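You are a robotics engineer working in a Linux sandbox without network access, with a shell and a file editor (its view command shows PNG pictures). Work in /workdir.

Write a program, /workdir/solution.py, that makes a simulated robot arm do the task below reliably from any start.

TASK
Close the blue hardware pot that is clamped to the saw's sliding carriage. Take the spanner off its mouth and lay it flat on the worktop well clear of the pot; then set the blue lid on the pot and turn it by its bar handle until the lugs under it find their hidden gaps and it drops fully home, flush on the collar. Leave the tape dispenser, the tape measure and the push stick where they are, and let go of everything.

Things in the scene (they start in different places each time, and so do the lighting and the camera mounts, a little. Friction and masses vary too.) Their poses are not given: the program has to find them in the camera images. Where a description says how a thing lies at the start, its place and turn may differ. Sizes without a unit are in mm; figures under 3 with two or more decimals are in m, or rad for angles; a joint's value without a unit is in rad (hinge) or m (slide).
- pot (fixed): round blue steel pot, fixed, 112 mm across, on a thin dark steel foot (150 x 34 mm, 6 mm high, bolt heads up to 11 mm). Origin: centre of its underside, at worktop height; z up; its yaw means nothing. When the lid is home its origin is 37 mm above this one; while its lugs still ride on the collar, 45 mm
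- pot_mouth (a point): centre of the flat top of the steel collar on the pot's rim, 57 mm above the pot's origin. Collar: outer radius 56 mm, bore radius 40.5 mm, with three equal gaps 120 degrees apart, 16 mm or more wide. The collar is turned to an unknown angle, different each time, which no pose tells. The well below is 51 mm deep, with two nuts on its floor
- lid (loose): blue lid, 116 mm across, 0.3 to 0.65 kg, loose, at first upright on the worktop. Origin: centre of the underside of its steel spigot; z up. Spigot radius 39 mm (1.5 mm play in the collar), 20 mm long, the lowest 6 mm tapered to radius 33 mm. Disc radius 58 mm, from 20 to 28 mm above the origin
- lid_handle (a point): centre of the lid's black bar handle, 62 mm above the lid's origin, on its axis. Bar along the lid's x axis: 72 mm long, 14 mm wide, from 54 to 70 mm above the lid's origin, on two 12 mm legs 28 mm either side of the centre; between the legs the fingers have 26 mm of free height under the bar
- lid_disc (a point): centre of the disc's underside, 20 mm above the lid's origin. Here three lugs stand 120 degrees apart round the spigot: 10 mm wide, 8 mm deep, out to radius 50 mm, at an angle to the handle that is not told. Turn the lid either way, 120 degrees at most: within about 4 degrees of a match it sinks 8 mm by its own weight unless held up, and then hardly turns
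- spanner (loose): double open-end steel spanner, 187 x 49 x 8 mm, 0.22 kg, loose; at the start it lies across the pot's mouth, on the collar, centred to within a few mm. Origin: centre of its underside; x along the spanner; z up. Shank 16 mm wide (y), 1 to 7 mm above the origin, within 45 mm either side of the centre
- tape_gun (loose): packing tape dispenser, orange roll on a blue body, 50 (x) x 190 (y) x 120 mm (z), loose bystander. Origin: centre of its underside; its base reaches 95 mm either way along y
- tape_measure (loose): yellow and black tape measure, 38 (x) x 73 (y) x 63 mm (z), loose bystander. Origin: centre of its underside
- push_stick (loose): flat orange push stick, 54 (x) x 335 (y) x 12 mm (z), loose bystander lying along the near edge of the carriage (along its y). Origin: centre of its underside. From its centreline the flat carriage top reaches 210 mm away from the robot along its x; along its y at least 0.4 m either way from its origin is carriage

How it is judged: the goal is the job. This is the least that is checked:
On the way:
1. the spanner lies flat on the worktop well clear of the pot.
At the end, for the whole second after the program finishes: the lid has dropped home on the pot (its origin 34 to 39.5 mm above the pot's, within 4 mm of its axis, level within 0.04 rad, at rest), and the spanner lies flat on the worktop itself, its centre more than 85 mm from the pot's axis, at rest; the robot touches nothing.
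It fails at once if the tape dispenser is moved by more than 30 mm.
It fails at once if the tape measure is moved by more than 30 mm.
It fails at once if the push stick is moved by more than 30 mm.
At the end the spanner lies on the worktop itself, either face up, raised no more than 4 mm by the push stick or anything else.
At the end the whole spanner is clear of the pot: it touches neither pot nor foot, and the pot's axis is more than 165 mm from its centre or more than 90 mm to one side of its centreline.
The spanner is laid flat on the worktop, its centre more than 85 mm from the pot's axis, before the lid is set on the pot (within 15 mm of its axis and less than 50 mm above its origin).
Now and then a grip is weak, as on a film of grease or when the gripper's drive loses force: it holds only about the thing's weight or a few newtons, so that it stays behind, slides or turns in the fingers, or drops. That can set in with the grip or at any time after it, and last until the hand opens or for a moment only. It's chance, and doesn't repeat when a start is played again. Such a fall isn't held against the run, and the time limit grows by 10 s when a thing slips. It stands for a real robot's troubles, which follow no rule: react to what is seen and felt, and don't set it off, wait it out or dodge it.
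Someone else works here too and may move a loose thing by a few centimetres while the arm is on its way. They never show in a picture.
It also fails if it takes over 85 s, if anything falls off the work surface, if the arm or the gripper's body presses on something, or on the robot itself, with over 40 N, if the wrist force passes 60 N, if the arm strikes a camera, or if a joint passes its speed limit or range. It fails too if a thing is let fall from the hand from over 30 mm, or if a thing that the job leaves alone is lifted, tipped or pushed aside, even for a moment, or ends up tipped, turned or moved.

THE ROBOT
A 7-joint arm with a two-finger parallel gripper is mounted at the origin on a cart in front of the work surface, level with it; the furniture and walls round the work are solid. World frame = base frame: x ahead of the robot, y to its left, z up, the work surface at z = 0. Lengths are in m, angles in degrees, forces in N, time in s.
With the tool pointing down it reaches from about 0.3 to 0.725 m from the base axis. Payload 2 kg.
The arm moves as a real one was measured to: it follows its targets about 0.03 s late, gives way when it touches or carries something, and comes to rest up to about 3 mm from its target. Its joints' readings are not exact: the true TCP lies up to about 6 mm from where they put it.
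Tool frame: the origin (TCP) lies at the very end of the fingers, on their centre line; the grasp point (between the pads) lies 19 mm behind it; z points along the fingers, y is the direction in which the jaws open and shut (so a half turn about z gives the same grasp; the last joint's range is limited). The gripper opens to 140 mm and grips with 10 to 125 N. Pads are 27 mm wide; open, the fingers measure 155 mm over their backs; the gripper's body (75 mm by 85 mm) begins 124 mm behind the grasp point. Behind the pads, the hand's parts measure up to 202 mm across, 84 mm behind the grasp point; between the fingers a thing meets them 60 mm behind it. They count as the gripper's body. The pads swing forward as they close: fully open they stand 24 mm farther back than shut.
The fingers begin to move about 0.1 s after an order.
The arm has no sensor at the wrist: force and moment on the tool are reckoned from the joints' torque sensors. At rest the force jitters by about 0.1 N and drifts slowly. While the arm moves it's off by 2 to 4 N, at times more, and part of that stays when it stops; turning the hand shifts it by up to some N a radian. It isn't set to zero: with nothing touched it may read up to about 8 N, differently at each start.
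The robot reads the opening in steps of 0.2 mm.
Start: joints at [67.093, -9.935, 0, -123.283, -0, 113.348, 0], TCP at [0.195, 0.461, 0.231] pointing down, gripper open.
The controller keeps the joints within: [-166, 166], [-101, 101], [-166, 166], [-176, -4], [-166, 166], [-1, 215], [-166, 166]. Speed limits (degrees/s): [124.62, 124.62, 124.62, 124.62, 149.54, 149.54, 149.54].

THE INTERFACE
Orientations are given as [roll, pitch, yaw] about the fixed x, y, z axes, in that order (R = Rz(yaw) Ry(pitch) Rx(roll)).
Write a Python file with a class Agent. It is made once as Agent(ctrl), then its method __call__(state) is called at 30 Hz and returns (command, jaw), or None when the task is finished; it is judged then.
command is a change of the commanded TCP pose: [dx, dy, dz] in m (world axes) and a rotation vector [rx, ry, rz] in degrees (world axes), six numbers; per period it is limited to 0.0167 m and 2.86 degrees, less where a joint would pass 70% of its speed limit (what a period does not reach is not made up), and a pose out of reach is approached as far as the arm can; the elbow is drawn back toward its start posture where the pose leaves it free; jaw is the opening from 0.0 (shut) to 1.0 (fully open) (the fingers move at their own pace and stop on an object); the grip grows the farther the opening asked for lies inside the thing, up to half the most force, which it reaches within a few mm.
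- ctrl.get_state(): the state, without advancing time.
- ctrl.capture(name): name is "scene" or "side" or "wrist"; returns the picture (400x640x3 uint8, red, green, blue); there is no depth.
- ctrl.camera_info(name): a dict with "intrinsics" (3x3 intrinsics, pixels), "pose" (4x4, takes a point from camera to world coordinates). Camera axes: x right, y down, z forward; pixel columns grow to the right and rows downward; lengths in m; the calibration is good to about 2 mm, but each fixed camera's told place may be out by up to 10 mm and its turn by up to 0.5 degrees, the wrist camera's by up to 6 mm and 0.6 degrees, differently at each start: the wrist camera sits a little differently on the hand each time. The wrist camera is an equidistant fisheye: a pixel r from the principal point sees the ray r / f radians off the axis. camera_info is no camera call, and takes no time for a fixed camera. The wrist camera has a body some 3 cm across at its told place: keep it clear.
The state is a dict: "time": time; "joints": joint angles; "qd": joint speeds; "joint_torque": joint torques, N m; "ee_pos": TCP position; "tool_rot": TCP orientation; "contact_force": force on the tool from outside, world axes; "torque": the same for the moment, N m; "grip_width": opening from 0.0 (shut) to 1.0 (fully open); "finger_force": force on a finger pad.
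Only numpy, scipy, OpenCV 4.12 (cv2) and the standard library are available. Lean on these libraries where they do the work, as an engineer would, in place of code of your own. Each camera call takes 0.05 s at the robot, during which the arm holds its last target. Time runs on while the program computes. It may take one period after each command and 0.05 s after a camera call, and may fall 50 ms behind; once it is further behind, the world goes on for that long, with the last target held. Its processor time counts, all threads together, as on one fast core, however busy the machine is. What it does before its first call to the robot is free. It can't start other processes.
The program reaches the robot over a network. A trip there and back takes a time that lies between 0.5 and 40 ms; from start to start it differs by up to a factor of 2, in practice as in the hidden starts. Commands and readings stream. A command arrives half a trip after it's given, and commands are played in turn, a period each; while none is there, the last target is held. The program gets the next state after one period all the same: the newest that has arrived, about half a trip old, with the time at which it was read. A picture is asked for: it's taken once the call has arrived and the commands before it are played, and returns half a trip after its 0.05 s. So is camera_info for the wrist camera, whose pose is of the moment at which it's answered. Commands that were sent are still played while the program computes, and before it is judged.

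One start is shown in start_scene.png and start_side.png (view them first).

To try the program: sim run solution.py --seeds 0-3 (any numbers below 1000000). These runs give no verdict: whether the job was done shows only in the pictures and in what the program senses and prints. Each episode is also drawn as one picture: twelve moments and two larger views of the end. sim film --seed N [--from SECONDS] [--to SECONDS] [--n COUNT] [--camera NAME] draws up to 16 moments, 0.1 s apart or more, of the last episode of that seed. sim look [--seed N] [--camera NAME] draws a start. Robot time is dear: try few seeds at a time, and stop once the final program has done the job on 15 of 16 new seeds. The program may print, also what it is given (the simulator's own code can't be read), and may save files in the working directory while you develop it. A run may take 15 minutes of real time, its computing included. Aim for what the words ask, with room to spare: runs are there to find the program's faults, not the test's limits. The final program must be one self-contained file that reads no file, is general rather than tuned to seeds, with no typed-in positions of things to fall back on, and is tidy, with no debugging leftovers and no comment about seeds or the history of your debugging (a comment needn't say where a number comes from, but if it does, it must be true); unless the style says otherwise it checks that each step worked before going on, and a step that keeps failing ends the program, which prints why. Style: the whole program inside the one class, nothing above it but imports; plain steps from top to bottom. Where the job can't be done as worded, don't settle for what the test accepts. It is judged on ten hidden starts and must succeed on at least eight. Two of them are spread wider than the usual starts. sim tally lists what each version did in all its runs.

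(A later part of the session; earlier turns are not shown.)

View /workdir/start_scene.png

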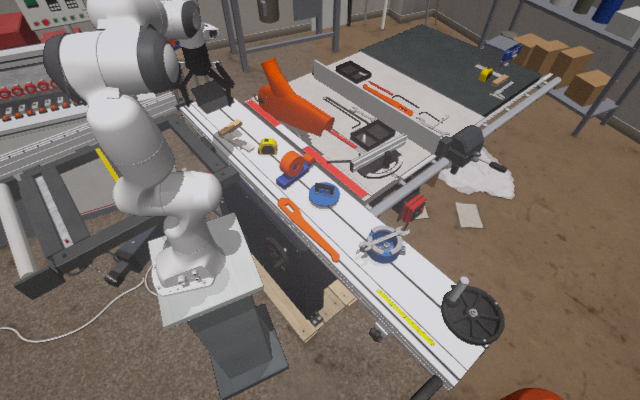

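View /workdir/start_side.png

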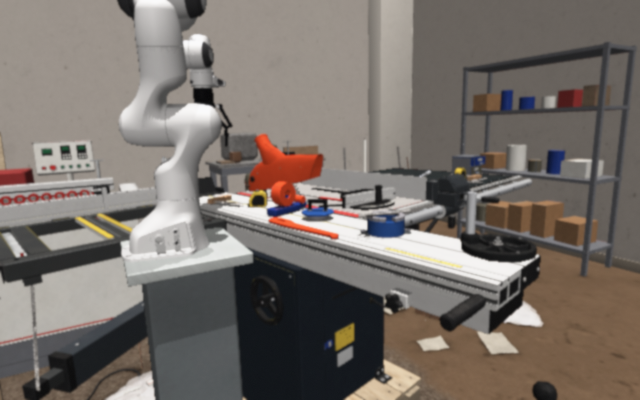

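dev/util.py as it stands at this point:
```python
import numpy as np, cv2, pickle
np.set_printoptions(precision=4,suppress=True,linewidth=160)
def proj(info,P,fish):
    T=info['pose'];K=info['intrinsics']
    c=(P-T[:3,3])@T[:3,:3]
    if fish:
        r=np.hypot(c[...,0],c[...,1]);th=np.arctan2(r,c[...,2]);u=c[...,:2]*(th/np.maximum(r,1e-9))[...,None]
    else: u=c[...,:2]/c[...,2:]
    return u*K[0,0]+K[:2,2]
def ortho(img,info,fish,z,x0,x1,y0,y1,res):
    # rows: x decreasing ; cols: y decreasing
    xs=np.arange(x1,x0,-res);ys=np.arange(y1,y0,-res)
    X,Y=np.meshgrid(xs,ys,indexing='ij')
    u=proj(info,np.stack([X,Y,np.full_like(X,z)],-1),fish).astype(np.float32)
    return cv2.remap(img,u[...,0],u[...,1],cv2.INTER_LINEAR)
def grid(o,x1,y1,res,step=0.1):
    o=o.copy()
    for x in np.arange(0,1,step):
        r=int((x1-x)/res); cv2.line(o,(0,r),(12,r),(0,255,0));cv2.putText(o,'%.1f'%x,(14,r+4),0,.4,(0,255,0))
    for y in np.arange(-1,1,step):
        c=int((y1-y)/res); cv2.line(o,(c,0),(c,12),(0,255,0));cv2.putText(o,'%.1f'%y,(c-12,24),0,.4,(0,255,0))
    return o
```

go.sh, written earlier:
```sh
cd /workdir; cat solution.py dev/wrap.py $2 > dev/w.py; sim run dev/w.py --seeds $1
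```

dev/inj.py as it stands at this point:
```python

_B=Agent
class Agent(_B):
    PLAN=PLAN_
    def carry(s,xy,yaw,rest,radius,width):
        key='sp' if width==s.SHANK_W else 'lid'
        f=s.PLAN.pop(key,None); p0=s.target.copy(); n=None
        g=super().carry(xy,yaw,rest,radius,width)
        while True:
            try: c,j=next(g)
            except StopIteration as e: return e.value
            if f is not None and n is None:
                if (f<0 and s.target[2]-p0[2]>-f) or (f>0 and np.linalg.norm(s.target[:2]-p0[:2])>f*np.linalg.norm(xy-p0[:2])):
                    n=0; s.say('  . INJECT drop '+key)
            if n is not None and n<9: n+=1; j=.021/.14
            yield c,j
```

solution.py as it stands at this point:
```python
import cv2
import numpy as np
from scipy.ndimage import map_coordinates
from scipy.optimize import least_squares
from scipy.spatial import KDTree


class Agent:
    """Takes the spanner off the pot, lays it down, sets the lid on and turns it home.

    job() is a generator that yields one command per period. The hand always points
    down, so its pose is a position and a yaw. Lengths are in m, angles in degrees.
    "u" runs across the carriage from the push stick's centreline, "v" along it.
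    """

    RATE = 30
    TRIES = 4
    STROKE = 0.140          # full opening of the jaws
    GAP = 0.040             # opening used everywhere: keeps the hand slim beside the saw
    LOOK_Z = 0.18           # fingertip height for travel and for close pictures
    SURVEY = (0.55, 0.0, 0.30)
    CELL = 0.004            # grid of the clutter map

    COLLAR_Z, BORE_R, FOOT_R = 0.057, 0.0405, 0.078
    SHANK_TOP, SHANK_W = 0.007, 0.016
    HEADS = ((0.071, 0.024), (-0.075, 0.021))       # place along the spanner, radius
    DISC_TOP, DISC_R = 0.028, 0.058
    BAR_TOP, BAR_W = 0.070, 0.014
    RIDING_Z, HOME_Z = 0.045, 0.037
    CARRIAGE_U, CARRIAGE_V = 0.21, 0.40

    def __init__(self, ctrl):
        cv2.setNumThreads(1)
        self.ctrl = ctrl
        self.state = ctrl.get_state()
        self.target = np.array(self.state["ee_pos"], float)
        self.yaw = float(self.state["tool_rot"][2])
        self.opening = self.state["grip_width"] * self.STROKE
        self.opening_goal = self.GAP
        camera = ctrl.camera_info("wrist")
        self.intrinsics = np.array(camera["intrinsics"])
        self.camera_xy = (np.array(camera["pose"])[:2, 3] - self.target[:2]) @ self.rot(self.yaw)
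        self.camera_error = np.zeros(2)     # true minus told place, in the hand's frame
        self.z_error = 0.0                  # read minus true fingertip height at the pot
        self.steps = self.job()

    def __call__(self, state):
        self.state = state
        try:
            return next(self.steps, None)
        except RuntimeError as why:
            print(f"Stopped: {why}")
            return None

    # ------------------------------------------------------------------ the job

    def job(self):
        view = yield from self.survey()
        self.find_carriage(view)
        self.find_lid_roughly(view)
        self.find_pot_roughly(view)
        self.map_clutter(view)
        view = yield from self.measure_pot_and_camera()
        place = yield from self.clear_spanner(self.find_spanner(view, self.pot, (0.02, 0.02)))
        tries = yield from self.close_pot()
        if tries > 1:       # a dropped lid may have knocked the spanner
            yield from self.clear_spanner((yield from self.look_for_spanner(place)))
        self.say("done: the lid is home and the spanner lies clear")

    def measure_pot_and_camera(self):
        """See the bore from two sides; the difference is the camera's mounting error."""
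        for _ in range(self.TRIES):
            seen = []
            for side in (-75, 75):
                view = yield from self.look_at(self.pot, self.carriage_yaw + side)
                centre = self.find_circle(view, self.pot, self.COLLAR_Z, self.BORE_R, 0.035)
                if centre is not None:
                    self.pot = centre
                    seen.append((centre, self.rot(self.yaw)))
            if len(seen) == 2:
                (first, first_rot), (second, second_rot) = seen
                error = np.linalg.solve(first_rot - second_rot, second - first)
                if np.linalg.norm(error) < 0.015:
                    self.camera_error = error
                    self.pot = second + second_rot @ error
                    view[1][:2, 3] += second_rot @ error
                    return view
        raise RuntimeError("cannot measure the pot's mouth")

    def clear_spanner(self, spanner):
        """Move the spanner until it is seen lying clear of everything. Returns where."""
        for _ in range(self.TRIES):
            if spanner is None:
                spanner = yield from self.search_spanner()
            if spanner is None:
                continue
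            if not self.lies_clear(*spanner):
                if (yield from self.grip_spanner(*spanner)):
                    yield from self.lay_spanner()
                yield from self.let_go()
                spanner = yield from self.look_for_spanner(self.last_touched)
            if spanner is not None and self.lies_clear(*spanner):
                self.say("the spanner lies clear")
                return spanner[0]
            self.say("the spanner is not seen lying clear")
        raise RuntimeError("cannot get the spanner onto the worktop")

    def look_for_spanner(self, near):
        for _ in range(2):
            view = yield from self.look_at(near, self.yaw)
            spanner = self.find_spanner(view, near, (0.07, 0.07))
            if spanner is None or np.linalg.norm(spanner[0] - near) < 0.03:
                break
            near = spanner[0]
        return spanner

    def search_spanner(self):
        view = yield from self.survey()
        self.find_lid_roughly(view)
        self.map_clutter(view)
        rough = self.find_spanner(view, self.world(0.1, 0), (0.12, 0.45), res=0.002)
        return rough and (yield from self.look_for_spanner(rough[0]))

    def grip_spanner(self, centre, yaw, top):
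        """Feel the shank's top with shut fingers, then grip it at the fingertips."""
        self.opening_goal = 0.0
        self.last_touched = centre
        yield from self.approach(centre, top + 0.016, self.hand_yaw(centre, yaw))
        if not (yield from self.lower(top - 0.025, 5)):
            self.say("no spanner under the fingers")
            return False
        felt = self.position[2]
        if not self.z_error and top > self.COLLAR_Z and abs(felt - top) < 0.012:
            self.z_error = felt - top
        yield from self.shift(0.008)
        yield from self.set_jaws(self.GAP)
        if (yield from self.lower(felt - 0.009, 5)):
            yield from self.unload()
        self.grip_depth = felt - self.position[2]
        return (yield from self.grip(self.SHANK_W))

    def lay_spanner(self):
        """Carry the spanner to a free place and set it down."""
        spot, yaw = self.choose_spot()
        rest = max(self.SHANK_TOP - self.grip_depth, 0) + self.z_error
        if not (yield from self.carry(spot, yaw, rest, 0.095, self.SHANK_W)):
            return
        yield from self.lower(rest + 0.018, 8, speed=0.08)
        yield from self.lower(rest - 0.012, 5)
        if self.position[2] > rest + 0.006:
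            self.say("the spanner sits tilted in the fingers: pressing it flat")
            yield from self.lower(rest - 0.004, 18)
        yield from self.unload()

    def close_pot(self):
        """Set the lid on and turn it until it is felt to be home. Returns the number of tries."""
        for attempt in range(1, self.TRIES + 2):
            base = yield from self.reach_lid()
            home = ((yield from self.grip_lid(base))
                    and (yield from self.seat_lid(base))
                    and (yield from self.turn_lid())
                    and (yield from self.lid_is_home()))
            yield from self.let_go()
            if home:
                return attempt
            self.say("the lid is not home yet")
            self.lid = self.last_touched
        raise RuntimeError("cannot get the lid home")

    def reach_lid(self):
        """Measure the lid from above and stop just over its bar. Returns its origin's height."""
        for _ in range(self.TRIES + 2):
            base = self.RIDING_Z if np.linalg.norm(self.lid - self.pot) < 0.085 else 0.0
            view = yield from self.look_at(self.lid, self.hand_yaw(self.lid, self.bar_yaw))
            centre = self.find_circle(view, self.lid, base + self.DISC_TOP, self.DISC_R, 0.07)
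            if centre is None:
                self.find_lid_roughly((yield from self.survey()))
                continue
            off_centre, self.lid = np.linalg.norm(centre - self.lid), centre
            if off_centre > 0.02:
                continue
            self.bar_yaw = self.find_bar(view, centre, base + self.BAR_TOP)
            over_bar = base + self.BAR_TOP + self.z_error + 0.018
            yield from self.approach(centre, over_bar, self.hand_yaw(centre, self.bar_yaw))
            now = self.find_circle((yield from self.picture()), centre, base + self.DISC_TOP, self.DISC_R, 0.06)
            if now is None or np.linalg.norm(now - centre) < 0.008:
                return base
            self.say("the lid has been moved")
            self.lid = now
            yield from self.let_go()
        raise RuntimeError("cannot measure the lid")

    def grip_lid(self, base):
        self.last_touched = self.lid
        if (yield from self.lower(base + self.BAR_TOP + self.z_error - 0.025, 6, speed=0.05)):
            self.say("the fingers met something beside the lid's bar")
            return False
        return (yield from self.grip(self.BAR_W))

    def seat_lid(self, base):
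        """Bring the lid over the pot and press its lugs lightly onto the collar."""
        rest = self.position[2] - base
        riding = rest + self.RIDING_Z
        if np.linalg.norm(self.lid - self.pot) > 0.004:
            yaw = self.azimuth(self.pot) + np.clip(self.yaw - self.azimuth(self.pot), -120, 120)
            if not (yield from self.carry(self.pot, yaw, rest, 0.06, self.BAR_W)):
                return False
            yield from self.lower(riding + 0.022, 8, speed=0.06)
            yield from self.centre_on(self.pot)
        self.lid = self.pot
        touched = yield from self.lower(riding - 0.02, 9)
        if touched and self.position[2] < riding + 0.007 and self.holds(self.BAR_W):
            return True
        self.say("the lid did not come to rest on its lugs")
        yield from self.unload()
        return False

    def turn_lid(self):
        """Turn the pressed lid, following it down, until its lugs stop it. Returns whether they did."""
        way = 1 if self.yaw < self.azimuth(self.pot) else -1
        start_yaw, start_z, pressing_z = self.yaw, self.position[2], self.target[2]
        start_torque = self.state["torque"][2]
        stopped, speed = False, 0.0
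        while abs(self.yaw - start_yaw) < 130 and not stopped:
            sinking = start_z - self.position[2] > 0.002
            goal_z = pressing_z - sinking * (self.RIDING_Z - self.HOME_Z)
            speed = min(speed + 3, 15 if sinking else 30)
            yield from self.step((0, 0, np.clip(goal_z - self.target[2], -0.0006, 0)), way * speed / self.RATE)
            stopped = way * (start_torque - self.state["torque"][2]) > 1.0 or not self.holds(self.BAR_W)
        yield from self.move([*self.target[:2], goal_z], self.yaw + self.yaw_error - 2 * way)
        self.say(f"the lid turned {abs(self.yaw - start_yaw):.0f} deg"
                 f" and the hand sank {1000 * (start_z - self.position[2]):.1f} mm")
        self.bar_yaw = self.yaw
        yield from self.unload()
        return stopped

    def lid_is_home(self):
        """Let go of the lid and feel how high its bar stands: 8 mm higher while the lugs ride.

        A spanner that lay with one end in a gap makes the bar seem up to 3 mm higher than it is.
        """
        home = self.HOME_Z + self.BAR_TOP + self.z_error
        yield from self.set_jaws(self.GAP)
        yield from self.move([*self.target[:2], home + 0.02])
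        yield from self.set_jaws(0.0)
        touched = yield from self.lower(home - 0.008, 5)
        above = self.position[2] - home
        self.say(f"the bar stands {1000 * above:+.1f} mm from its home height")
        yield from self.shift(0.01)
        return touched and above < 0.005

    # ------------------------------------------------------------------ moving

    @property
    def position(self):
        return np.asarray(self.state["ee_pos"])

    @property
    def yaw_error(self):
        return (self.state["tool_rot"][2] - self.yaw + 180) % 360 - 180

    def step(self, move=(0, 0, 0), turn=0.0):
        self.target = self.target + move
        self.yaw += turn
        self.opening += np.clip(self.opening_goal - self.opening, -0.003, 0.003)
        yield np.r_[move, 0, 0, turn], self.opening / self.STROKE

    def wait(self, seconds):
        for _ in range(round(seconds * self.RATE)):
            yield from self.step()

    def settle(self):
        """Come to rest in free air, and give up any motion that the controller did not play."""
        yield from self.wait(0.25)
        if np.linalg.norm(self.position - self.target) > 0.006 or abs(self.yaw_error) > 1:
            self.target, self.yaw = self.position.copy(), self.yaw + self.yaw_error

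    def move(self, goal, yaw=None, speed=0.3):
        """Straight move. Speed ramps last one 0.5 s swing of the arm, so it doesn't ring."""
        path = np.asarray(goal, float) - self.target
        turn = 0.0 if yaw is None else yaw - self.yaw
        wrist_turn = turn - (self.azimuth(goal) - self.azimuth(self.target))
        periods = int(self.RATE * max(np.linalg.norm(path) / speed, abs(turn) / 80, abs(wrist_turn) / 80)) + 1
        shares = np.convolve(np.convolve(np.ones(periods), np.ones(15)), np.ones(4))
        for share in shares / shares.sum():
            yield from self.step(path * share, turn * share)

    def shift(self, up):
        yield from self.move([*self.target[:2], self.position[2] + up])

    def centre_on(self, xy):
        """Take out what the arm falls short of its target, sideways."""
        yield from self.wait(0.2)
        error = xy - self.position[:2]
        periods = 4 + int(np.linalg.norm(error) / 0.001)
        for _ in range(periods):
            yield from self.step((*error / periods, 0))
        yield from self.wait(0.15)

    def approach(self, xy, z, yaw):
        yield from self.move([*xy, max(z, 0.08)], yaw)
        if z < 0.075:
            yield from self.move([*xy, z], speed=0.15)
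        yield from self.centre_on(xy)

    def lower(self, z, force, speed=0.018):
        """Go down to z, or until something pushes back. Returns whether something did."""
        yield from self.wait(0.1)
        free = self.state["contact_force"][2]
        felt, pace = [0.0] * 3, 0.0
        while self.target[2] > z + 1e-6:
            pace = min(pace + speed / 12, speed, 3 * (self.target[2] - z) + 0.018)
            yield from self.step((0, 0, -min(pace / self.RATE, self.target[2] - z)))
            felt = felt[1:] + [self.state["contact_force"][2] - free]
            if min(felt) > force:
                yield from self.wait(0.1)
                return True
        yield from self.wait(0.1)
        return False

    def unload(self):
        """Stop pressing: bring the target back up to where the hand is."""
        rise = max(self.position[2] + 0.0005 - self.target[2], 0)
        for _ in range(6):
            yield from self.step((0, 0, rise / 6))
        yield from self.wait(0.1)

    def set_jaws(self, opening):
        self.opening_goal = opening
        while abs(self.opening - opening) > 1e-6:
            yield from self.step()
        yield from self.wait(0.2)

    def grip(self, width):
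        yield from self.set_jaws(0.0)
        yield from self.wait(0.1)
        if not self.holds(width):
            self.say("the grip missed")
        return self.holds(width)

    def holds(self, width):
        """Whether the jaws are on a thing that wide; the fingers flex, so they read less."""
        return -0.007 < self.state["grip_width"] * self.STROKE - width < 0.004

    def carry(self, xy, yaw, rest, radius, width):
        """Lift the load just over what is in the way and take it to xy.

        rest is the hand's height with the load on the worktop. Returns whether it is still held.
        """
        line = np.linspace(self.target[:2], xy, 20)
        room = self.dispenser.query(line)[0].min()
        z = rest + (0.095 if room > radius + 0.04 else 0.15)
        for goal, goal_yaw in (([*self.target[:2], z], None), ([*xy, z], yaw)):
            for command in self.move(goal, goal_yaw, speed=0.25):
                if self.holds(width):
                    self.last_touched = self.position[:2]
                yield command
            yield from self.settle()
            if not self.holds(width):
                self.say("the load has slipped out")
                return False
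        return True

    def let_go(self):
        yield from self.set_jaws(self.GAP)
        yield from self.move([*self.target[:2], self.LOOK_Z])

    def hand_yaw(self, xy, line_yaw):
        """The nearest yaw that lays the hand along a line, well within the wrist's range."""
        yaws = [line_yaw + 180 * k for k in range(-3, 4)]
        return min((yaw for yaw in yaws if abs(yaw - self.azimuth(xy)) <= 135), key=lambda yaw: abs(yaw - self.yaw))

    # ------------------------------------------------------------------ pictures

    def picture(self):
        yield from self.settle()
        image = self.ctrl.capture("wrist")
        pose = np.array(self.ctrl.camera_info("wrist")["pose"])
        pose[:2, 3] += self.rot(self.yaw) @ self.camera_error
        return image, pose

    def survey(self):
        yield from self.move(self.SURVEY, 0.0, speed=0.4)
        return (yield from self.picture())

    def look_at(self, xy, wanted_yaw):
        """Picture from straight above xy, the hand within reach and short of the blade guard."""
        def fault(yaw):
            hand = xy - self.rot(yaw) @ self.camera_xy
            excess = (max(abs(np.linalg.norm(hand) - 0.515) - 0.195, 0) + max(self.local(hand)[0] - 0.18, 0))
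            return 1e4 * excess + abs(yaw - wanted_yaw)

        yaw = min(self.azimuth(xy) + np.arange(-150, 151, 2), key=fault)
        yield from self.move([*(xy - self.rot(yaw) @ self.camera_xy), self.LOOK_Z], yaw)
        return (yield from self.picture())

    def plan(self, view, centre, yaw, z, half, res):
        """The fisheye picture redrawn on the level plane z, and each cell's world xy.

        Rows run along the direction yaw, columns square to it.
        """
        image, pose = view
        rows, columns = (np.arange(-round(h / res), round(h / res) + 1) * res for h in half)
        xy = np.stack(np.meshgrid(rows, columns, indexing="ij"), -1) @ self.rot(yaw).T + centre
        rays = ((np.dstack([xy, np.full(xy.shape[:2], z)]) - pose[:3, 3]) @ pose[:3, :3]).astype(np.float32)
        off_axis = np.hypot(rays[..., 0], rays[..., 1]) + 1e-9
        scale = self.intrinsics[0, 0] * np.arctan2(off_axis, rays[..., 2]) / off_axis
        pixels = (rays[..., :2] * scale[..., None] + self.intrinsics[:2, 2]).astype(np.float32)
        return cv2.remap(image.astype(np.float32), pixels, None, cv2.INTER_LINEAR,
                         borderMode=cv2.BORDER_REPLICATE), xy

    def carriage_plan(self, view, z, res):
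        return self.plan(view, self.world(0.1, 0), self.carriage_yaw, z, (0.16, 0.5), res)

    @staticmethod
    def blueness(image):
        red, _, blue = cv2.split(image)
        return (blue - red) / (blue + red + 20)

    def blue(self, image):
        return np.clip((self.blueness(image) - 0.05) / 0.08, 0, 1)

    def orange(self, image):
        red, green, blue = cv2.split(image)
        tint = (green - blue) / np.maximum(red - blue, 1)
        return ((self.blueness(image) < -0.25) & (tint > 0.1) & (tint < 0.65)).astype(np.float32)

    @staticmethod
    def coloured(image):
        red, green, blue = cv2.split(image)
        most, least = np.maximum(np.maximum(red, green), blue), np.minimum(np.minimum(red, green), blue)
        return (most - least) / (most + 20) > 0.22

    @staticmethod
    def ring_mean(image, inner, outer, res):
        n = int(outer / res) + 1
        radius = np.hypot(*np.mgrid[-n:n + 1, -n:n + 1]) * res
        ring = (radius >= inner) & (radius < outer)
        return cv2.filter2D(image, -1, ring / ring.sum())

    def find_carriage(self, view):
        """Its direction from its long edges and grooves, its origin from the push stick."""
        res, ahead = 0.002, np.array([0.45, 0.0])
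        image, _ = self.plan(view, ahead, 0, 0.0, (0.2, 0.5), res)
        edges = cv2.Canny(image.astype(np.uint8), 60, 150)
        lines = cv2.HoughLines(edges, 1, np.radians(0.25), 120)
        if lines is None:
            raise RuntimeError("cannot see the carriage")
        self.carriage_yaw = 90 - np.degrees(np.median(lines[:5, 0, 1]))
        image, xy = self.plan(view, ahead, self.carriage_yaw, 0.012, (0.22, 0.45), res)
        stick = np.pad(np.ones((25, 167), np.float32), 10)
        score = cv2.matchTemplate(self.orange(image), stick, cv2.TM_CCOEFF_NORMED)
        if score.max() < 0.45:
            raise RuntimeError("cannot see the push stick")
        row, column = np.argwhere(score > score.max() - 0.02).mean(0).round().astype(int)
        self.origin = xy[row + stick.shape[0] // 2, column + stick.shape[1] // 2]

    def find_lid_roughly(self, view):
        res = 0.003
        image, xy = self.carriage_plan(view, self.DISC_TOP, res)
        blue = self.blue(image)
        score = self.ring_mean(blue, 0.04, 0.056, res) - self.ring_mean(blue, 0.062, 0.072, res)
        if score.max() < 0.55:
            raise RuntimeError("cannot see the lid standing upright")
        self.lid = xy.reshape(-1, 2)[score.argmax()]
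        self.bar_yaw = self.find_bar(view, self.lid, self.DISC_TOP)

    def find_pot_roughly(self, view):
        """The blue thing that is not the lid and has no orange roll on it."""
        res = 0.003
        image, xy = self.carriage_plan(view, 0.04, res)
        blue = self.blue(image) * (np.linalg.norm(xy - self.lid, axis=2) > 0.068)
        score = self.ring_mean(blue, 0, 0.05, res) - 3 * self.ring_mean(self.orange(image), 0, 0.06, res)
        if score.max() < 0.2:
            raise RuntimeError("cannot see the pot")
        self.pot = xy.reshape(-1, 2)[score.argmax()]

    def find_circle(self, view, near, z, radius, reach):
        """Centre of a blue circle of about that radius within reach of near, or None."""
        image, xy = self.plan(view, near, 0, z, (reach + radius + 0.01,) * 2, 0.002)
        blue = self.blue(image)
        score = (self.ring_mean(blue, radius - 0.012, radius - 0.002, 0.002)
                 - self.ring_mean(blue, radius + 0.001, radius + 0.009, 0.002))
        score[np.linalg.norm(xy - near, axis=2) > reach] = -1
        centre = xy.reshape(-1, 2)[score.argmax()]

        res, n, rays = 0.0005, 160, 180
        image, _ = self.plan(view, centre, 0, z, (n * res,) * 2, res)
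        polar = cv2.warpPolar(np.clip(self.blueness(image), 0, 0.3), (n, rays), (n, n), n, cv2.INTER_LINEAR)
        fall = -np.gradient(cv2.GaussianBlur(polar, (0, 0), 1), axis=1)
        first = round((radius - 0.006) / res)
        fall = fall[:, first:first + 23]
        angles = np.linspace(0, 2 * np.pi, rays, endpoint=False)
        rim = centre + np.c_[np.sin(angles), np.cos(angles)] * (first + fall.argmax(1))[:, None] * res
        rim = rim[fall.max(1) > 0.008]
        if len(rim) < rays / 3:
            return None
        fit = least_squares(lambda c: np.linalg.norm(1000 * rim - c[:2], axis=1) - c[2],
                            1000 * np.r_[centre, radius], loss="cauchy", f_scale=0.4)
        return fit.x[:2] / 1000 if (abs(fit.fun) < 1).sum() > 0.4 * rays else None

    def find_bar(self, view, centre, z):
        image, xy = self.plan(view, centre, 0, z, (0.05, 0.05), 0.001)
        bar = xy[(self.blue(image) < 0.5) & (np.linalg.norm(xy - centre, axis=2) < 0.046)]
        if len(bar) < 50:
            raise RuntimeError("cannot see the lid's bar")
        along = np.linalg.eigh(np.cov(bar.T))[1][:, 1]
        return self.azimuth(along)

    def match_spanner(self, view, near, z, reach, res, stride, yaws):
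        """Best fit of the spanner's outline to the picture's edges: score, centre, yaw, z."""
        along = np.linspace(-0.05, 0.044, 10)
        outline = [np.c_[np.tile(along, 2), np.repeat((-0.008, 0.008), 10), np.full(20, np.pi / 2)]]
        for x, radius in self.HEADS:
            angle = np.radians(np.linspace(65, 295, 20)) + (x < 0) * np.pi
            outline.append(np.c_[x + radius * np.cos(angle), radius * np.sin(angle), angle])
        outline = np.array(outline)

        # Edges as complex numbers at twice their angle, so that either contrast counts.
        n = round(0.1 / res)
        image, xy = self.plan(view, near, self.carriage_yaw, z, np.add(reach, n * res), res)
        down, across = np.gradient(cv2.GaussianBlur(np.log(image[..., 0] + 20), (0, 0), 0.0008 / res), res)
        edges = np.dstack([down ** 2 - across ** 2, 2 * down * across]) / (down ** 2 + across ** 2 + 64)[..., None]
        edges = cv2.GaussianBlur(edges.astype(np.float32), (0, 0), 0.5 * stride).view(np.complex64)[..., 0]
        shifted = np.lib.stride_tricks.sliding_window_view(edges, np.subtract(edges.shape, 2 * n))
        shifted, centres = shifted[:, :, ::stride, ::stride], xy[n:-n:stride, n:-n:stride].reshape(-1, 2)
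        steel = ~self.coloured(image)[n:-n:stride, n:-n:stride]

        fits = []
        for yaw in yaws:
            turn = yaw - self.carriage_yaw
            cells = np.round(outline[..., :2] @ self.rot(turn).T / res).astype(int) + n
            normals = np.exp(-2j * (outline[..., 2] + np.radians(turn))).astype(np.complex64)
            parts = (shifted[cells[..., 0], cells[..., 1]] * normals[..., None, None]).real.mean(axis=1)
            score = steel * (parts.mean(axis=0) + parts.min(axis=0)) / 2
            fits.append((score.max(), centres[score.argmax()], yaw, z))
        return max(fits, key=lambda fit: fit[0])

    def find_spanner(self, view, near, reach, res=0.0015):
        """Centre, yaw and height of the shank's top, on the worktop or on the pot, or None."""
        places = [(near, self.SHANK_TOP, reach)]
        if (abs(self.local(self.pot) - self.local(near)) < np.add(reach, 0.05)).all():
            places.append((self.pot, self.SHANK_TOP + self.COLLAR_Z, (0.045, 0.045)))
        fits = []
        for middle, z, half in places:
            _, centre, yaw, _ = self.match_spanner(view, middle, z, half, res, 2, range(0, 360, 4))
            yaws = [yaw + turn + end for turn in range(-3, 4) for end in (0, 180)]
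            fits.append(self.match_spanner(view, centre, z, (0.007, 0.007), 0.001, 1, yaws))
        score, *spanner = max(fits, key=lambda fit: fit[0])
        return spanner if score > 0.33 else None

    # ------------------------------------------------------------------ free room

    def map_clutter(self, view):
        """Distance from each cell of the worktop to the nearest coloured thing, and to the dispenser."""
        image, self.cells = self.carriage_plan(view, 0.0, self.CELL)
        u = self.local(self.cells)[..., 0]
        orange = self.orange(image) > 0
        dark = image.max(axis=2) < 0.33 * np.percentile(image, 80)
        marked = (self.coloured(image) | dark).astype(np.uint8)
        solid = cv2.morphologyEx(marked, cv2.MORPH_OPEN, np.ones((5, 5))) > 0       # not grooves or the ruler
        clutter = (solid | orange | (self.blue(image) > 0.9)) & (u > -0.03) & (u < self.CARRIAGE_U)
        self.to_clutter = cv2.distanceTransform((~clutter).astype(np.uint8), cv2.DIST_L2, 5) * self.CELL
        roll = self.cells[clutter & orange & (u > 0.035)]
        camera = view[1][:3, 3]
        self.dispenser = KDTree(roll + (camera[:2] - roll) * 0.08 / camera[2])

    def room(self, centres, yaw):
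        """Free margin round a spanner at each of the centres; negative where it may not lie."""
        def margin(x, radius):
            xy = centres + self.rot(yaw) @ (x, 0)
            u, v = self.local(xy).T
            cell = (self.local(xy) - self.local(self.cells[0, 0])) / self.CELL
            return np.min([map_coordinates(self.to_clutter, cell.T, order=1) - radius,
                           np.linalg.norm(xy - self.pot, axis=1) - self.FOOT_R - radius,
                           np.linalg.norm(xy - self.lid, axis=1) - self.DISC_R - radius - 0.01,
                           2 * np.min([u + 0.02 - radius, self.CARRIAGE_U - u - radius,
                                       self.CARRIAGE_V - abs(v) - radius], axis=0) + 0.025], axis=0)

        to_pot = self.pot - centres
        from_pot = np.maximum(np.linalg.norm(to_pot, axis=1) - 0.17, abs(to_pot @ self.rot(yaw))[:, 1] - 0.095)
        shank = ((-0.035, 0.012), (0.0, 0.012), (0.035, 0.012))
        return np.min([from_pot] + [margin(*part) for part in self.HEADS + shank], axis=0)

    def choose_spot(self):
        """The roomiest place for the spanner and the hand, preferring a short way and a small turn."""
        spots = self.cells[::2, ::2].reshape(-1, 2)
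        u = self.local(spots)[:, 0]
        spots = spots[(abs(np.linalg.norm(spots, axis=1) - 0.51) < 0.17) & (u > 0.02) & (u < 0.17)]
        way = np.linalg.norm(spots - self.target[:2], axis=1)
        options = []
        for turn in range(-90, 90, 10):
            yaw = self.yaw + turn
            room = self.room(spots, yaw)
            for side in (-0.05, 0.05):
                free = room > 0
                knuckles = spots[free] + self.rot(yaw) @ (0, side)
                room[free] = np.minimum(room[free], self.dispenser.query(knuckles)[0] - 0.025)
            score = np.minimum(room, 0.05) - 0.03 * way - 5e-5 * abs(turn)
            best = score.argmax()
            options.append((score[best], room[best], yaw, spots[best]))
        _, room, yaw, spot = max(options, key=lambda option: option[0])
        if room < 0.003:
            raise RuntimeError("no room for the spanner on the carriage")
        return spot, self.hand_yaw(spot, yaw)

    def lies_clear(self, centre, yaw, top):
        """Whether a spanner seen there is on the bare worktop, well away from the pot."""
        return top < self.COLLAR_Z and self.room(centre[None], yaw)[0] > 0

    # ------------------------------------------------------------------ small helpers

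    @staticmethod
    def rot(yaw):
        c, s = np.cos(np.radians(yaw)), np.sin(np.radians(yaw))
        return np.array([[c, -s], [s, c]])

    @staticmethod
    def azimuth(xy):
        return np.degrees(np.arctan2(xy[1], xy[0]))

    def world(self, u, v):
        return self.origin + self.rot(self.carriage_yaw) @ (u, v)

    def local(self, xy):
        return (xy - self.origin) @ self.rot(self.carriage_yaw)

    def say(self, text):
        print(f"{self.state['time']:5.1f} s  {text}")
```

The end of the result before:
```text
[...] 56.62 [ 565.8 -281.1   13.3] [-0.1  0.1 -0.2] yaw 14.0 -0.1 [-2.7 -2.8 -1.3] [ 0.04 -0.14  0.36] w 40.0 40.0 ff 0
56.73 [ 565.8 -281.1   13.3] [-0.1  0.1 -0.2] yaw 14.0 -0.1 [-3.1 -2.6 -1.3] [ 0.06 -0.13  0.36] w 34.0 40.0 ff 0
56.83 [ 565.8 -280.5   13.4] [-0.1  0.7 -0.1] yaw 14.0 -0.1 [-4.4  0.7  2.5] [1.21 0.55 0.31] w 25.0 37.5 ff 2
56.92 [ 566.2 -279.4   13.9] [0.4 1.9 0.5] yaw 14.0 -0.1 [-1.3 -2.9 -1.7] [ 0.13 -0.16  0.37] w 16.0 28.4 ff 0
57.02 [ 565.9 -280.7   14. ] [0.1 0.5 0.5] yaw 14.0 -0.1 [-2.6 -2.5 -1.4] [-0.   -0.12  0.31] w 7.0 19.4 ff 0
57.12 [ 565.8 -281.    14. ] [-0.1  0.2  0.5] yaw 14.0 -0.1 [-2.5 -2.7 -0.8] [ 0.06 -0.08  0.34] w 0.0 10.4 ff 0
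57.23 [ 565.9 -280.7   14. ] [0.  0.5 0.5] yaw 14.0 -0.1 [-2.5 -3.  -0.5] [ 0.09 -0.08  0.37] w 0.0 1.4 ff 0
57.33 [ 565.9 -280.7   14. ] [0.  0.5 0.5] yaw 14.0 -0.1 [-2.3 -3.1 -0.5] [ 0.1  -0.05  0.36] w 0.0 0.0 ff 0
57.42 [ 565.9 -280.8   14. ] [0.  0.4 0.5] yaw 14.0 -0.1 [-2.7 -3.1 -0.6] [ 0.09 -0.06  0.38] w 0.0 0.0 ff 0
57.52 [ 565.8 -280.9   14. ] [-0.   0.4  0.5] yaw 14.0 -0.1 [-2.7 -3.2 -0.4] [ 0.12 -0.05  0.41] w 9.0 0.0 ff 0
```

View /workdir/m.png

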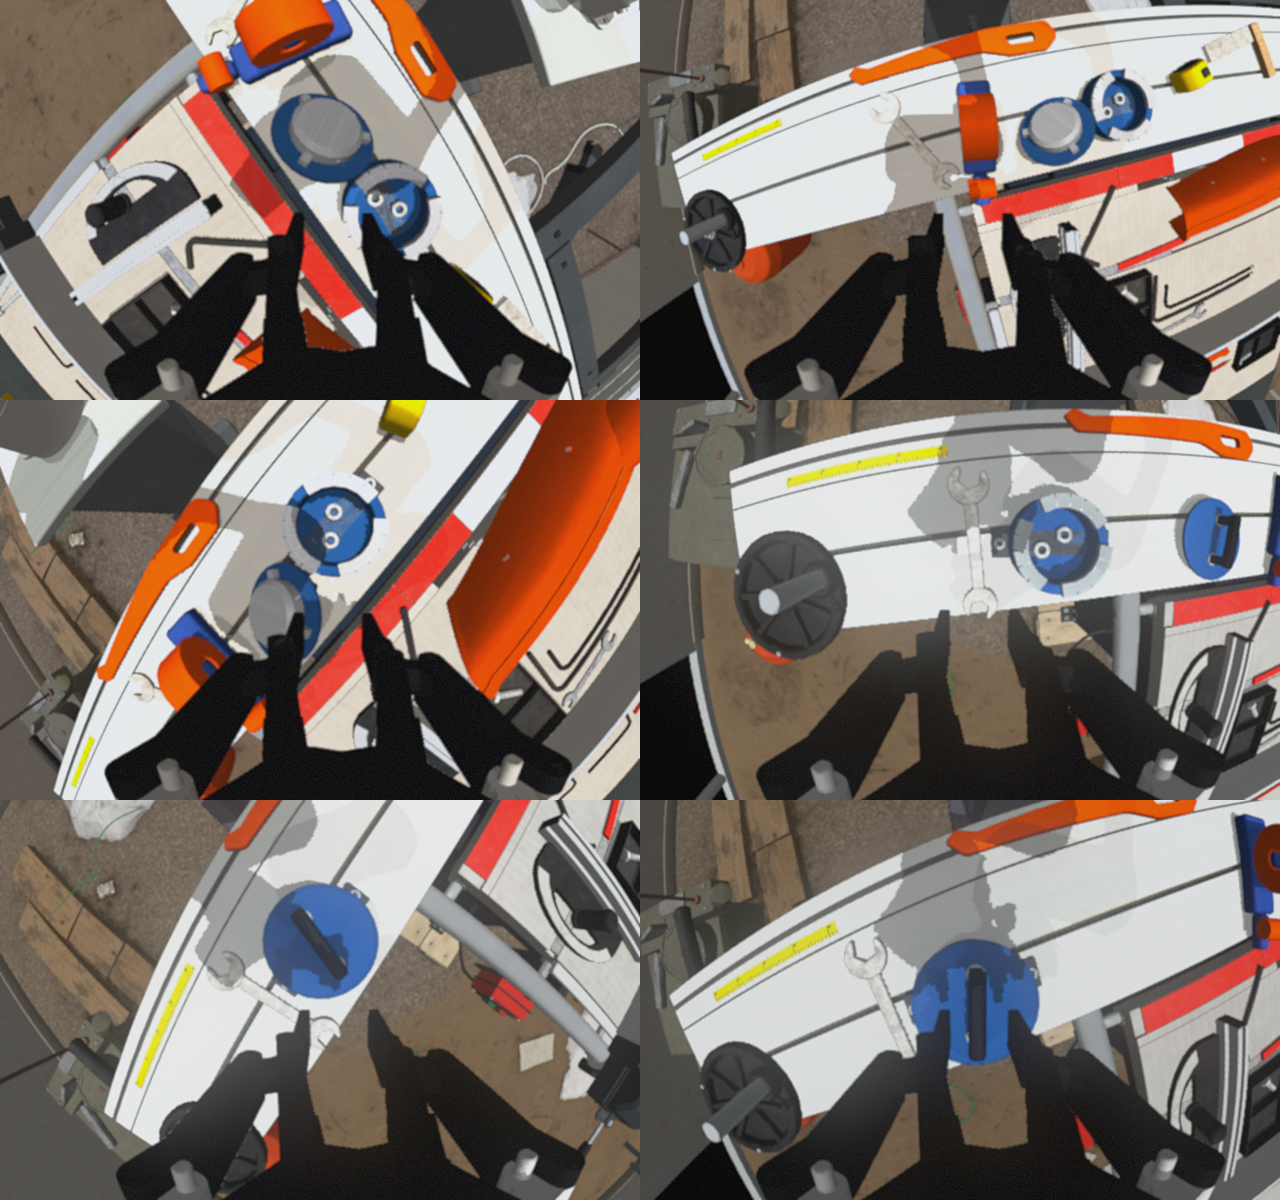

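```bash
cd /workdir; python3 - <<'E'
s=open('solution.py').read()
def sub(a,b,new):
    global s
    i=s.index(a);j=s.index(b,i);s=s[:i]+new+s[j:]
def rep(a,b):
    global s
    assert s.count(a)==1,a
    s=s.replace(a,b)
rep("GAP = 0.040 ","GAP = 0.030 ")
sub("    def job(self):","    def look_for_spanner",'''    def job(self):
        view = yield from self.survey()
        self.find_carriage(view)
        self.find_lid_roughly(view)
        self.map_clutter(view)
        view = yield from self.measure_pot_and_camera(view)
        place = yield from self.clear_spanner(self.find_spanner(view, self.pot, (0.02, 0.02)))
        tries = yield from self.close_pot()
        if tries > 1:       # a dropped lid may have knocked the spanner
            spanner = yield from self.look_for_spanner(place)
            if spanner is None or np.linalg.norm(spanner[0] - place) > 0.008:
                yield from self.clear_spanner(spanner)
        self.say("done: the lid is home and the spanner lies clear")

    def measure_pot_and_camera(self, survey):
        """See the bore from two sides; the difference is the camera's mounting error."""
        ruled_out = [self.lid]
        for _ in range(self.TRIES):
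            guess = self.pot = self.find_pot_roughly(survey, ruled_out)
            seen = []
            for side in (-75, 75):
                view = yield from self.look_at(self.pot, self.carriage_yaw + side)
                centre = self.find_circle(view, self.pot, self.COLLAR_Z, self.BORE_R, 0.045)
                if centre is not None:
                    self.pot = centre
                    seen.append((centre, self.rot(self.yaw)))
            if not seen:
                ruled_out.append(guess)
            if len(seen) == 2:
                (first, first_rot), (second, second_rot) = seen
                error = np.linalg.solve(first_rot - second_rot, second - first)
                if np.linalg.norm(error) < 0.015:
                    self.camera_error = error
                    self.pot = second + second_rot @ error
                    view[1][:2, 3] += second_rot @ error
                    return view
        raise RuntimeError("cannot measure the pot's mouth")

    def clear_spanner(self, spanner):
        """Move the spanner until it is seen lying clear of everything. Returns where."""
        for attempt in range(self.TRIES):
            margin = 0.01 if attempt < 2 else 0.0
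            spanner = spanner or (yield from self.search_spanner())
            if spanner and not self.lies_clear(*spanner, margin):
                if (yield from self.grip_spanner(*spanner)):
                    yield from self.lay_spanner()
                yield from self.let_go()
                spanner = yield from self.look_for_spanner(self.last_touched)
            if spanner and self.lies_clear(*spanner, margin if attempt == 0 else 0.0):
                self.say("the spanner lies clear")
                return spanner[0]
            self.say("the spanner is not seen lying clear")
        raise RuntimeError("cannot get the spanner onto the worktop")

''')
rep('''        yield from self.approach(centre, top + 0.016, self.hand_yaw(centre, yaw))
''','''        over_shank = top + 0.016
        yield from self.move([*centre, over_shank if top > self.COLLAR_Z else 0.13], self.hand_yaw(centre, yaw))
        if top < self.COLLAR_Z:
            yield from self.lower(over_shank, 6, speed=0.07)
        yield from self.centre_on(centre)
''')
rep("lower(rest + 0.018, 8, speed=0.08)","lower(rest + 0.018, 6, speed=0.07)")
rep('''pressing it flat")
''','''pressing it flat")
            yield from self.unload()
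''')
rep("lower(rest - 0.004, 18)","lower(rest - 0.008, 22)")
rep('''            self.bar_yaw = self.find_bar(view, centre, base + self.BAR_TOP)
            over_bar = base + self.BAR_TOP + self.z_error + 0.018
            yield from self.approach(centre, over_bar, self.hand_yaw(centre, self.bar_yaw))
''','''            bar, self.bar_yaw = self.find_bar(view, centre, base + self.BAR_TOP)
            if np.linalg.norm(bar - centre) < 0.004:    # level, so the rim tells the place best
                bar = centre
            yield from self.move([*bar, base + self.BAR_TOP + self.z_error + 0.018], self.hand_yaw(bar, self.bar_yaw))
            yield from self.centre_on(bar)
''')
rep("self.z_error - 0.025, 6, speed=0.05)","self.z_error - 0.029, 6, speed=0.05)")
rep("lower(riding + 0.022, 8, speed=0.06)","lower(riding + 0.022, 7, speed=0.06)")
sub("    def approach","    def unload",'''    def lower(self, z, force, speed=CREEP):
        """Go down to z, or until something pushes back. Returns whether something did."""
        yield from self.wait(0.1)
        free = self.state["contact_force"][2]
        felt, pace = [0.0] * 3, 0.0
        while self.target[2] > z + 1e-6:
            pace = min(pace + speed / 12, speed, 3 * (self.target[2] - z) + self.CREEP)
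            yield from self.step((0, 0, -min(pace / self.RATE, self.target[2] - z)))
            felt = felt[1:] + [self.state["contact_force"][2] - free]
            if min(felt) > force or (pace > self.CREEP and felt[-1] > 2 * force):
                yield from self.unload() if speed > self.CREEP else self.wait(0.1)
                return True
        yield from self.wait(0.1)
        return False

''')
rep("    SURVEY =","    CREEP = 0.018           # speed at which things are touched, m/s\n    SURVEY =")
rep("(0.095 if room > radius + 0.04 else 0.15)","(0.095 if room > radius + 0.04 else 0.155)")
rep("        self.bar_yaw = self.find_bar(view, self.lid, self.DISC_TOP)","        _, self.bar_yaw = self.find_bar(view, self.lid, self.DISC_TOP)")
sub("    def find_pot_roughly","    def find_circle",'''    def find_pot_roughly(self, view, ruled_out):
        """The bluest place left that has no orange roll on it."""
        res = 0.003
        image, xy = self.carriage_plan(view, 0.045, res)
        blue = self.blue(image) * (np.linalg.norm(xy[:, :, None] - ruled_out, axis=3).min(axis=2) > 0.07)
        score = self.ring_mean(blue, 0, 0.05, res) - 1.5 * self.ring_mean(self.orange(image), 0, 0.055, res)
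        if score.max() < 0.1:
            raise RuntimeError("cannot see the pot")
        return xy.reshape(-1, 2)[score.argmax()]

''')
rep('''    def find_bar(self, view, centre, z):
''','''    def find_bar(self, view, centre, z):
        """Middle and yaw of what is not blue on the lid."""
''')
rep("        return self.azimuth(along)","        return bar.mean(axis=0), self.azimuth(along)")
rep('''        steel = ~self.coloured(image)[n:-n:stride, n:-n:stride]
''','''        possible = ~self.coloured(image) & ((z > self.COLLAR_Z) | (np.linalg.norm(xy - self.pot, axis=2) > 0.06))
        possible = possible[n:-n:stride, n:-n:stride]
''')
rep("score = steel *","score = possible *")
rep("shank = ((-0.035, 0.012), (0.0, 0.012), (0.035, 0.012))","shank = ((-0.035, 0.012), (0.0, 0.022), (0.035, 0.012))     # the middle takes the fingers too")
rep('''    def lies_clear(self, centre, yaw, top):''','''    def lies_clear(self, centre, yaw, top, margin):''')
rep("self.room(centre[None], yaw)[0] > 0","self.room(centre[None], yaw)[0] > margin")
open('solution.py','w').write(s)
E
cat > dev/t4.py <<'E'
from util import *
import glob,sys
sys.path.insert(0,'..')
from solution import Agent
a=Agent.__new__(Agent);V=[]
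for f in sorted(glob.glob('data/r_*')):
    l,p,d=pickle.load(open(f,'rb'));V.append((f,p[0][1:],d))
for f,v,d in V:
    a.intrinsics=d['intrinsics'];a.find_carriage(v);a.find_lid_roughly(v);a.map_clutter(v)
    im,xy=a.carriage_plan(v,.028,.003);b=a.blue(im);s=a.ring_mean(b,.04,.056,.003)-a.ring_mean(b,.062,.072,.003)
    l1,l2=s.max(),s[np.linalg.norm(xy-a.lid,axis=2)>.09].max()
    p=a.find_pot_roughly(v,[a.lid]);im,xy=a.carriage_plan(v,.045,.003)
    b=a.blue(im)*(np.linalg.norm(xy-a.lid,axis=2)>.07);s=a.ring_mean(b,0,.05,.003)-1.5*a.ring_mean(a.orange(im),0,.055,.003)
    print(f,'lid %.2f %.2f pot %.2f %.2f'%(l1,l2,s.max(),s[np.linalg.norm(xy-p,axis=2)>.09].max()),((p-d['pot'])*1000).round(),a.origin,a.carriage_yaw)
E
cd dev; python3 t4.py
cat > iC.py <<'E'

_B=Agent
class Agent(_B):
    n=0;turns=0
    def carry(s,xy,yaw,rest,radius,width):
        key='sp' if width==s.SHANK_W else 'lid'
        f=s.PLAN.pop(key,None); p0=s.target.copy(); n=None
        g=super().carry(xy,yaw,rest,radius,width)
        while True:
            try: c,j=next(g)
            except StopIteration as e: return e.value
            if f is not None and n is None:
                if (f<0 and s.target[2]-p0[2]>-f) or (f>0 and np.linalg.norm(s.target[:2]-p0[:2])>f):
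                    n=0; s.say('  . INJECT drop '+key)
            if n is not None and n<9: n+=1; j=.021/.14
            yield c,j
E
(cat iC.py; echo "Agent.PLAN={'sp':.015,'lid':-.03}") > iD.py; sh go.sh 9 dev/iD.py
```

```text
data/r_397_236.pkl lid 1.00 0.54 pot 0.48 0.16 [  9. -16.] [ 0.3721 -0.0184] 14.750008
data/r_436_235.pkl lid 1.00 0.46 pot 0.48 0.17 [-1. -7.] [ 0.3629 -0.0225] 14.5
data/r_449_242.pkl lid 1.00 0.41 pot 0.44 0.11 [ -6. -16.] [ 0.3676 -0.0246] 15.250008
data/r_463_103.pkl lid 0.94 0.33 pot 0.31 0.11 [  3. -12.] [ 0.3704 -0.0275] 15.000008
data/r_470_16.pkl lid 1.00 0.36 pot 0.57 0.14 [4. 7.] [ 0.3673 -0.0238] 14.750008
data/r_478_45.pkl lid 1.00 0.35 pot 0.51 0.13 [ 2. 11.] [ 0.3604 -0.0211] 14.5
data/r_551_-183.pkl lid 1.00 0.37 pot 0.43 0.10 [ 2. 17.] [ 0.364  -0.0189] 15.000008
data/r_558_-205.pkl lid 1.00 0.50 pot 0.51 0.15 [-3. 18.] [ 0.3676 -0.0246] 15.250008
data/r_560_-303.pkl lid 0.96 0.53 pot 0.49 0.15 [-3. 26.] [ 0.364  -0.0189] 15.000008
data/r_575_-298.pkl lid 1.00 0.57 pot 0.55 0.19 [-4. 23.] [ 0.3683 -0.0198] 15.000008
seed 9: ran (84.54 s, 0.53 s of it while the program computed)
  peaks (forces smoothed over 0.04 s; joint_speed as a share of its limit): {'wrist_N': 12.08, 'joint_speed': 0.55}; upsets: ['lid was moved 22 mm at 49.8 s']
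  printed:
      4.2 s    . circle r40 z0.057 [ 0.5536 -0.1801] off [ -0.1 -13.2]
      7.0 s    . circle r40 z0.057 [ 0.5476 -0.1854] off [-6.  -5.4]
      7.0 s    . spanner -0.00 [ 0.5325 -0.216 ] -3 0.007
      7.0 s    . spanner 0.68 [ 0.5526 -0.1884] 227 0.064
     10.1 s    . touch [ 0.5523 -0.1871  0.068 ] aim 0.0390 F [-3.1 -1.1  6.9] w 0.0
     13.3 s    . spot (array([ 0.55476601, -0.34462746]), np.float64(17.00000000000003)) room 0.050 camerr [ 0.0019 -0.0037] zerr 0.004036617388193789 depth 0.0087 pot uv [ 0.138 -0.207]
     14.5 s    . INJECT drop sp
     15.7 s  the load has slipped out
     18.4 s    . spanner 0.56 [ 0.5853 -0.2599] 233 0.007
     18.4 s    . spanner 0.34 [ 0.5825 -0.2228] 213 0.064
     20.0 s    . spanner 0.67 [ 0.5825 -0.2632] 234 0.007
     20.0 s    . spanner 0.39 [ 0.5829 -0.2165] 221 0.064
     20.0 s  the spanner is not seen lying clear
     24.7 s    . touch [ 0.5827 -0.2633  0.0144] aim -0.0180 F [-1.7 -0.7  7.6] w 0.0
     27.0 s    . touch [ 0.5826 -0.2633  0.0137] aim 0.0054 F [-3.5 -0.   6.4] w 30.1
     27.9 s  the grip missed
     30.7 s    . spanner 0.68 [ 0.5868 -0.2657] 234 0.007
     30.7 s    . spanner 0.42 [ 0.5809 -0.217 ] 224 0.064
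     30.7 s  the spanner is not seen lying clear
     35.6 s    . touch [ 0.5871 -0.2654  0.0104] aim -0.0180 F [-3.6 -0.7  7.3] w -0.0
     38.1 s    . touch [ 0.5874 -0.2655  0.0087] aim 0.0014 F [-1.4 -1.2  9.7] w 30.1
     39.0 s    . spot (array([ 0.55269546, -0.33690006]), np.float64(13.999999999999972)) room 0.051 camerr [ 0.0019 -0.0037] zerr 0.004036617388193789 depth 0.0014 pot uv [ 0.138 -0.207]
     44.9 s    . touch [ 0.5523 -0.3359  0.01  ] aim -0.0024 F [-3.9 -1.1  6.3] w 10.5
     48.0 s    . spanner 0.53 [ 0.5573 -0.3335] 373 0.007
     48.0 s  the spanner lies clear
     50.1 s    . circle r58 z0.028 [0.4811 0.0402] off [-16.5 -14. ]
     51.3 s    . circle r58 z0.028 [0.4812 0.0397] off [ 0.  -0.4]
     53.1 s    . circle r58 z0.028 [0.4817 0.0402] off [0.6 0.5]
     55.7 s    . INJECT drop lid
     56.6 s  the load has slipped out
     57.8 s  the lid is not home yet
     59.1 s    . circle r58 z0.028 [0.4902 0.0215] off [  8.6 -18.4]
     60.1 s    . circle r58 z0.028 [0.4902 0.0215] off [-0.1 -0. ]
     62.1 s    . circle r58 z0.028 [0.4908 0.0218] off [0.6 0.3]
     70.5 s    . touch [ 0.5517 -0.1835  0.0911] aim 0.0706 F [-5.4 -2.6  7. ] w 11.5
     75.4 s  the lid turned 109 deg and the hand sank 8.0 mm
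     79.4 s    . touch [ 0.5522 -0.1832  0.1097] aim 0.1030 F [-9.   2.4  9.2] w 0.0
     79.4 s  the bar stands -1.4 mm from its home height
     82.9 s    . spanner 0.63 [ 0.5509 -0.3347] 194 0.007
     82.9 s  done: the lid is home and the spanner lies clear
    /workdir/dev/data/r_551_-183.pkl
seed 9 drawn, picture: /workdir/pics/film_28_9.png
1 run
```

```bash
cd /workdir; python3 - <<'E'
s=open('solution.py').read()
def rep(a,b):
    global s
    assert s.count(a)==1,a
    s=s.replace(a,b)
rep('''        self.opening_goal = 0.0
        self.last_touched = centre
        over_shank = top + 0.016
        yield from self.move([*centre, over_shank if top > self.COLLAR_Z else 0.13], self.hand_yaw(centre, yaw))
        if top < self.COLLAR_Z:
            yield from self.lower(over_shank, 6, speed=0.07)
        yield from self.centre_on(centre)
''','''        self.opening_goal = 0.0
        self.last_touched = centre
        on_pot, yaw = top > self.COLLAR_Z, self.hand_yaw(centre, yaw)
        self.grip_offset = np.zeros(2)
        if not on_pot and np.linalg.norm(centre - self.pot) < 0.11:     # keep the fingers off the foot
            self.grip_offset[0] = np.copysign(0.025, ((centre - self.pot) @ self.rot(yaw))[0])
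        hold = centre + self.rot(yaw) @ self.grip_offset
        yield from self.move([*hold, top + 0.016 if on_pot else 0.13], yaw)
        if not on_pot:
            yield from self.lower(top + 0.016, 6, speed=0.07)
        yield from self.centre_on(hold)
''')
rep("if not self.z_error and top > self.COLLAR_Z and","if not self.z_error and on_pot and")
rep("self.carry(spot, yaw, rest, 0.095, self.SHANK_W)","self.carry(spot + self.rot(yaw) @ self.grip_offset, yaw, rest, 0.095, self.SHANK_W)")
open('solution.py','w').write(s)
E
cat > dev/iE.py <<'E'

_B=Agent
class Agent(_B):
    first=True;t1=True
    def grip_spanner(s,c,yaw,top):
        if s.first: c=c+s.rot(yaw)@(.012,0)
        return (yield from super().grip_spanner(c,yaw,top))
    def carry(s,xy,yaw,rest,radius,width):
        g=super().carry(xy,yaw,rest,radius,width);n=0
        while True:
            try: c,j=next(g)
            except StopIteration as e: s.first=False; return e.value
            n+=1
            if s.first and 12<n<45:
                j=.0156/.14
                if n%6==0: s.say('  . weak ff %.1f w %.1f'%(s.state['finger_force'],s.state['grip_width']*140))
            yield c,j
    def turn_lid(s):
        g=super().turn_lid()
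        while True:
            try: c,j=next(g)
            except StopIteration as e: s.t1=False; return e.value
            yield c,(.0138/.14 if s.t1 else j)
E
sh dev/go.sh 10 dev/iE.py
```

```text
seed 10: ran (62.0 s, 0.21 s of it while the program computed)
  peaks (forces smoothed over 0.04 s; joint_speed as a share of its limit): {'wrist_N': 29.05, 'joint_speed': 0.5}
  printed:
      4.4 s    . circle r40 z0.057 [ 0.5461 -0.2404] off [ -0.6 -18.9]
      7.2 s    . circle r40 z0.057 [ 0.5515 -0.2337] off [5.4 6.7]
      7.2 s    . spanner -0.00 [ 0.5292 -0.2688] -3 0.007
      7.2 s    . spanner 0.55 [ 0.5438 -0.2406] 158 0.064
     11.5 s    . touch [ 0.533  -0.2355  0.0619] aim 0.0390 F [ 0.9  5.5 10.7] w 0.0
     14.6 s    . spot (array([0.47075993, 0.09252581]), np.float64(-32.0)) room 0.028 camerr [-0.0026  0.0036] zerr -0.002086129766688871 depth 0.0088 pot uv [ 0.121 -0.246]
     15.2 s    . weak ff 0.0 w 7.9
     15.4 s    . weak ff 0.0 w 15.7
     15.6 s    . weak ff 0.0 w 15.7
     15.8 s    . weak ff 0.0 w 15.7
     16.0 s    . weak ff 0.0 w 15.7
     18.1 s  the load has slipped out
     21.3 s    . spanner 0.41 [ 0.5979 -0.2754] 487 0.007
     21.3 s    . spanner 0.57 [ 0.5404 -0.2394] 159 0.064
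     21.3 s  the spanner is not seen lying clear
     24.6 s    . touch [ 0.5397 -0.2391  0.0627] aim 0.0390 F [ 0.7  4.5 11.9] w 0.0
     27.8 s    . spot (array([0.47075993, 0.09252581]), np.float64(-31.0)) room 0.029 camerr [-0.0026  0.0036] zerr -0.002086129766688871 depth 0.0088 pot uv [ 0.121 -0.246]
     34.8 s    . touch [0.4699 0.0929 0.0058] aim -0.0141 F [2.9 3.7 8.9] w 12.2
     34.8 s  the spanner sits tilted in the fingers: pressing it flat
     36.4 s    . touch [0.4709 0.0929 0.0022] aim -0.0101 F [-3.4  2.8 32. ] w 12.2
     39.5 s    . spanner 0.52 [0.4698 0.093 ] 509 0.007
     39.5 s  the spanner lies clear
     41.0 s    . circle r58 z0.028 [ 0.4816 -0.053 ] off [-1.8  2.2]
     42.8 s    . circle r58 z0.028 [ 0.4818 -0.0508] off [0.1 2.2]
     51.2 s    . touch [ 0.5487 -0.2367  0.0853] aim 0.0645 F [1.2 3.6 8.3] w 11.9
     55.2 s  the lid turned 75 deg and the hand sank 8.1 mm
     58.7 s    . touch [ 0.5489 -0.2381  0.1099] aim 0.0969 F [-0.2  4.6  8.9] w 0.0
     58.7 s  the bar stands +4.9 mm from its home height
     60.7 s  done: the lid is home and the spanner lies clear
    /workdir/dev/data/r_547_-236.pkl
seed 10 drawn, picture: /workdir/pics/film_29_10.png
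1 run
```

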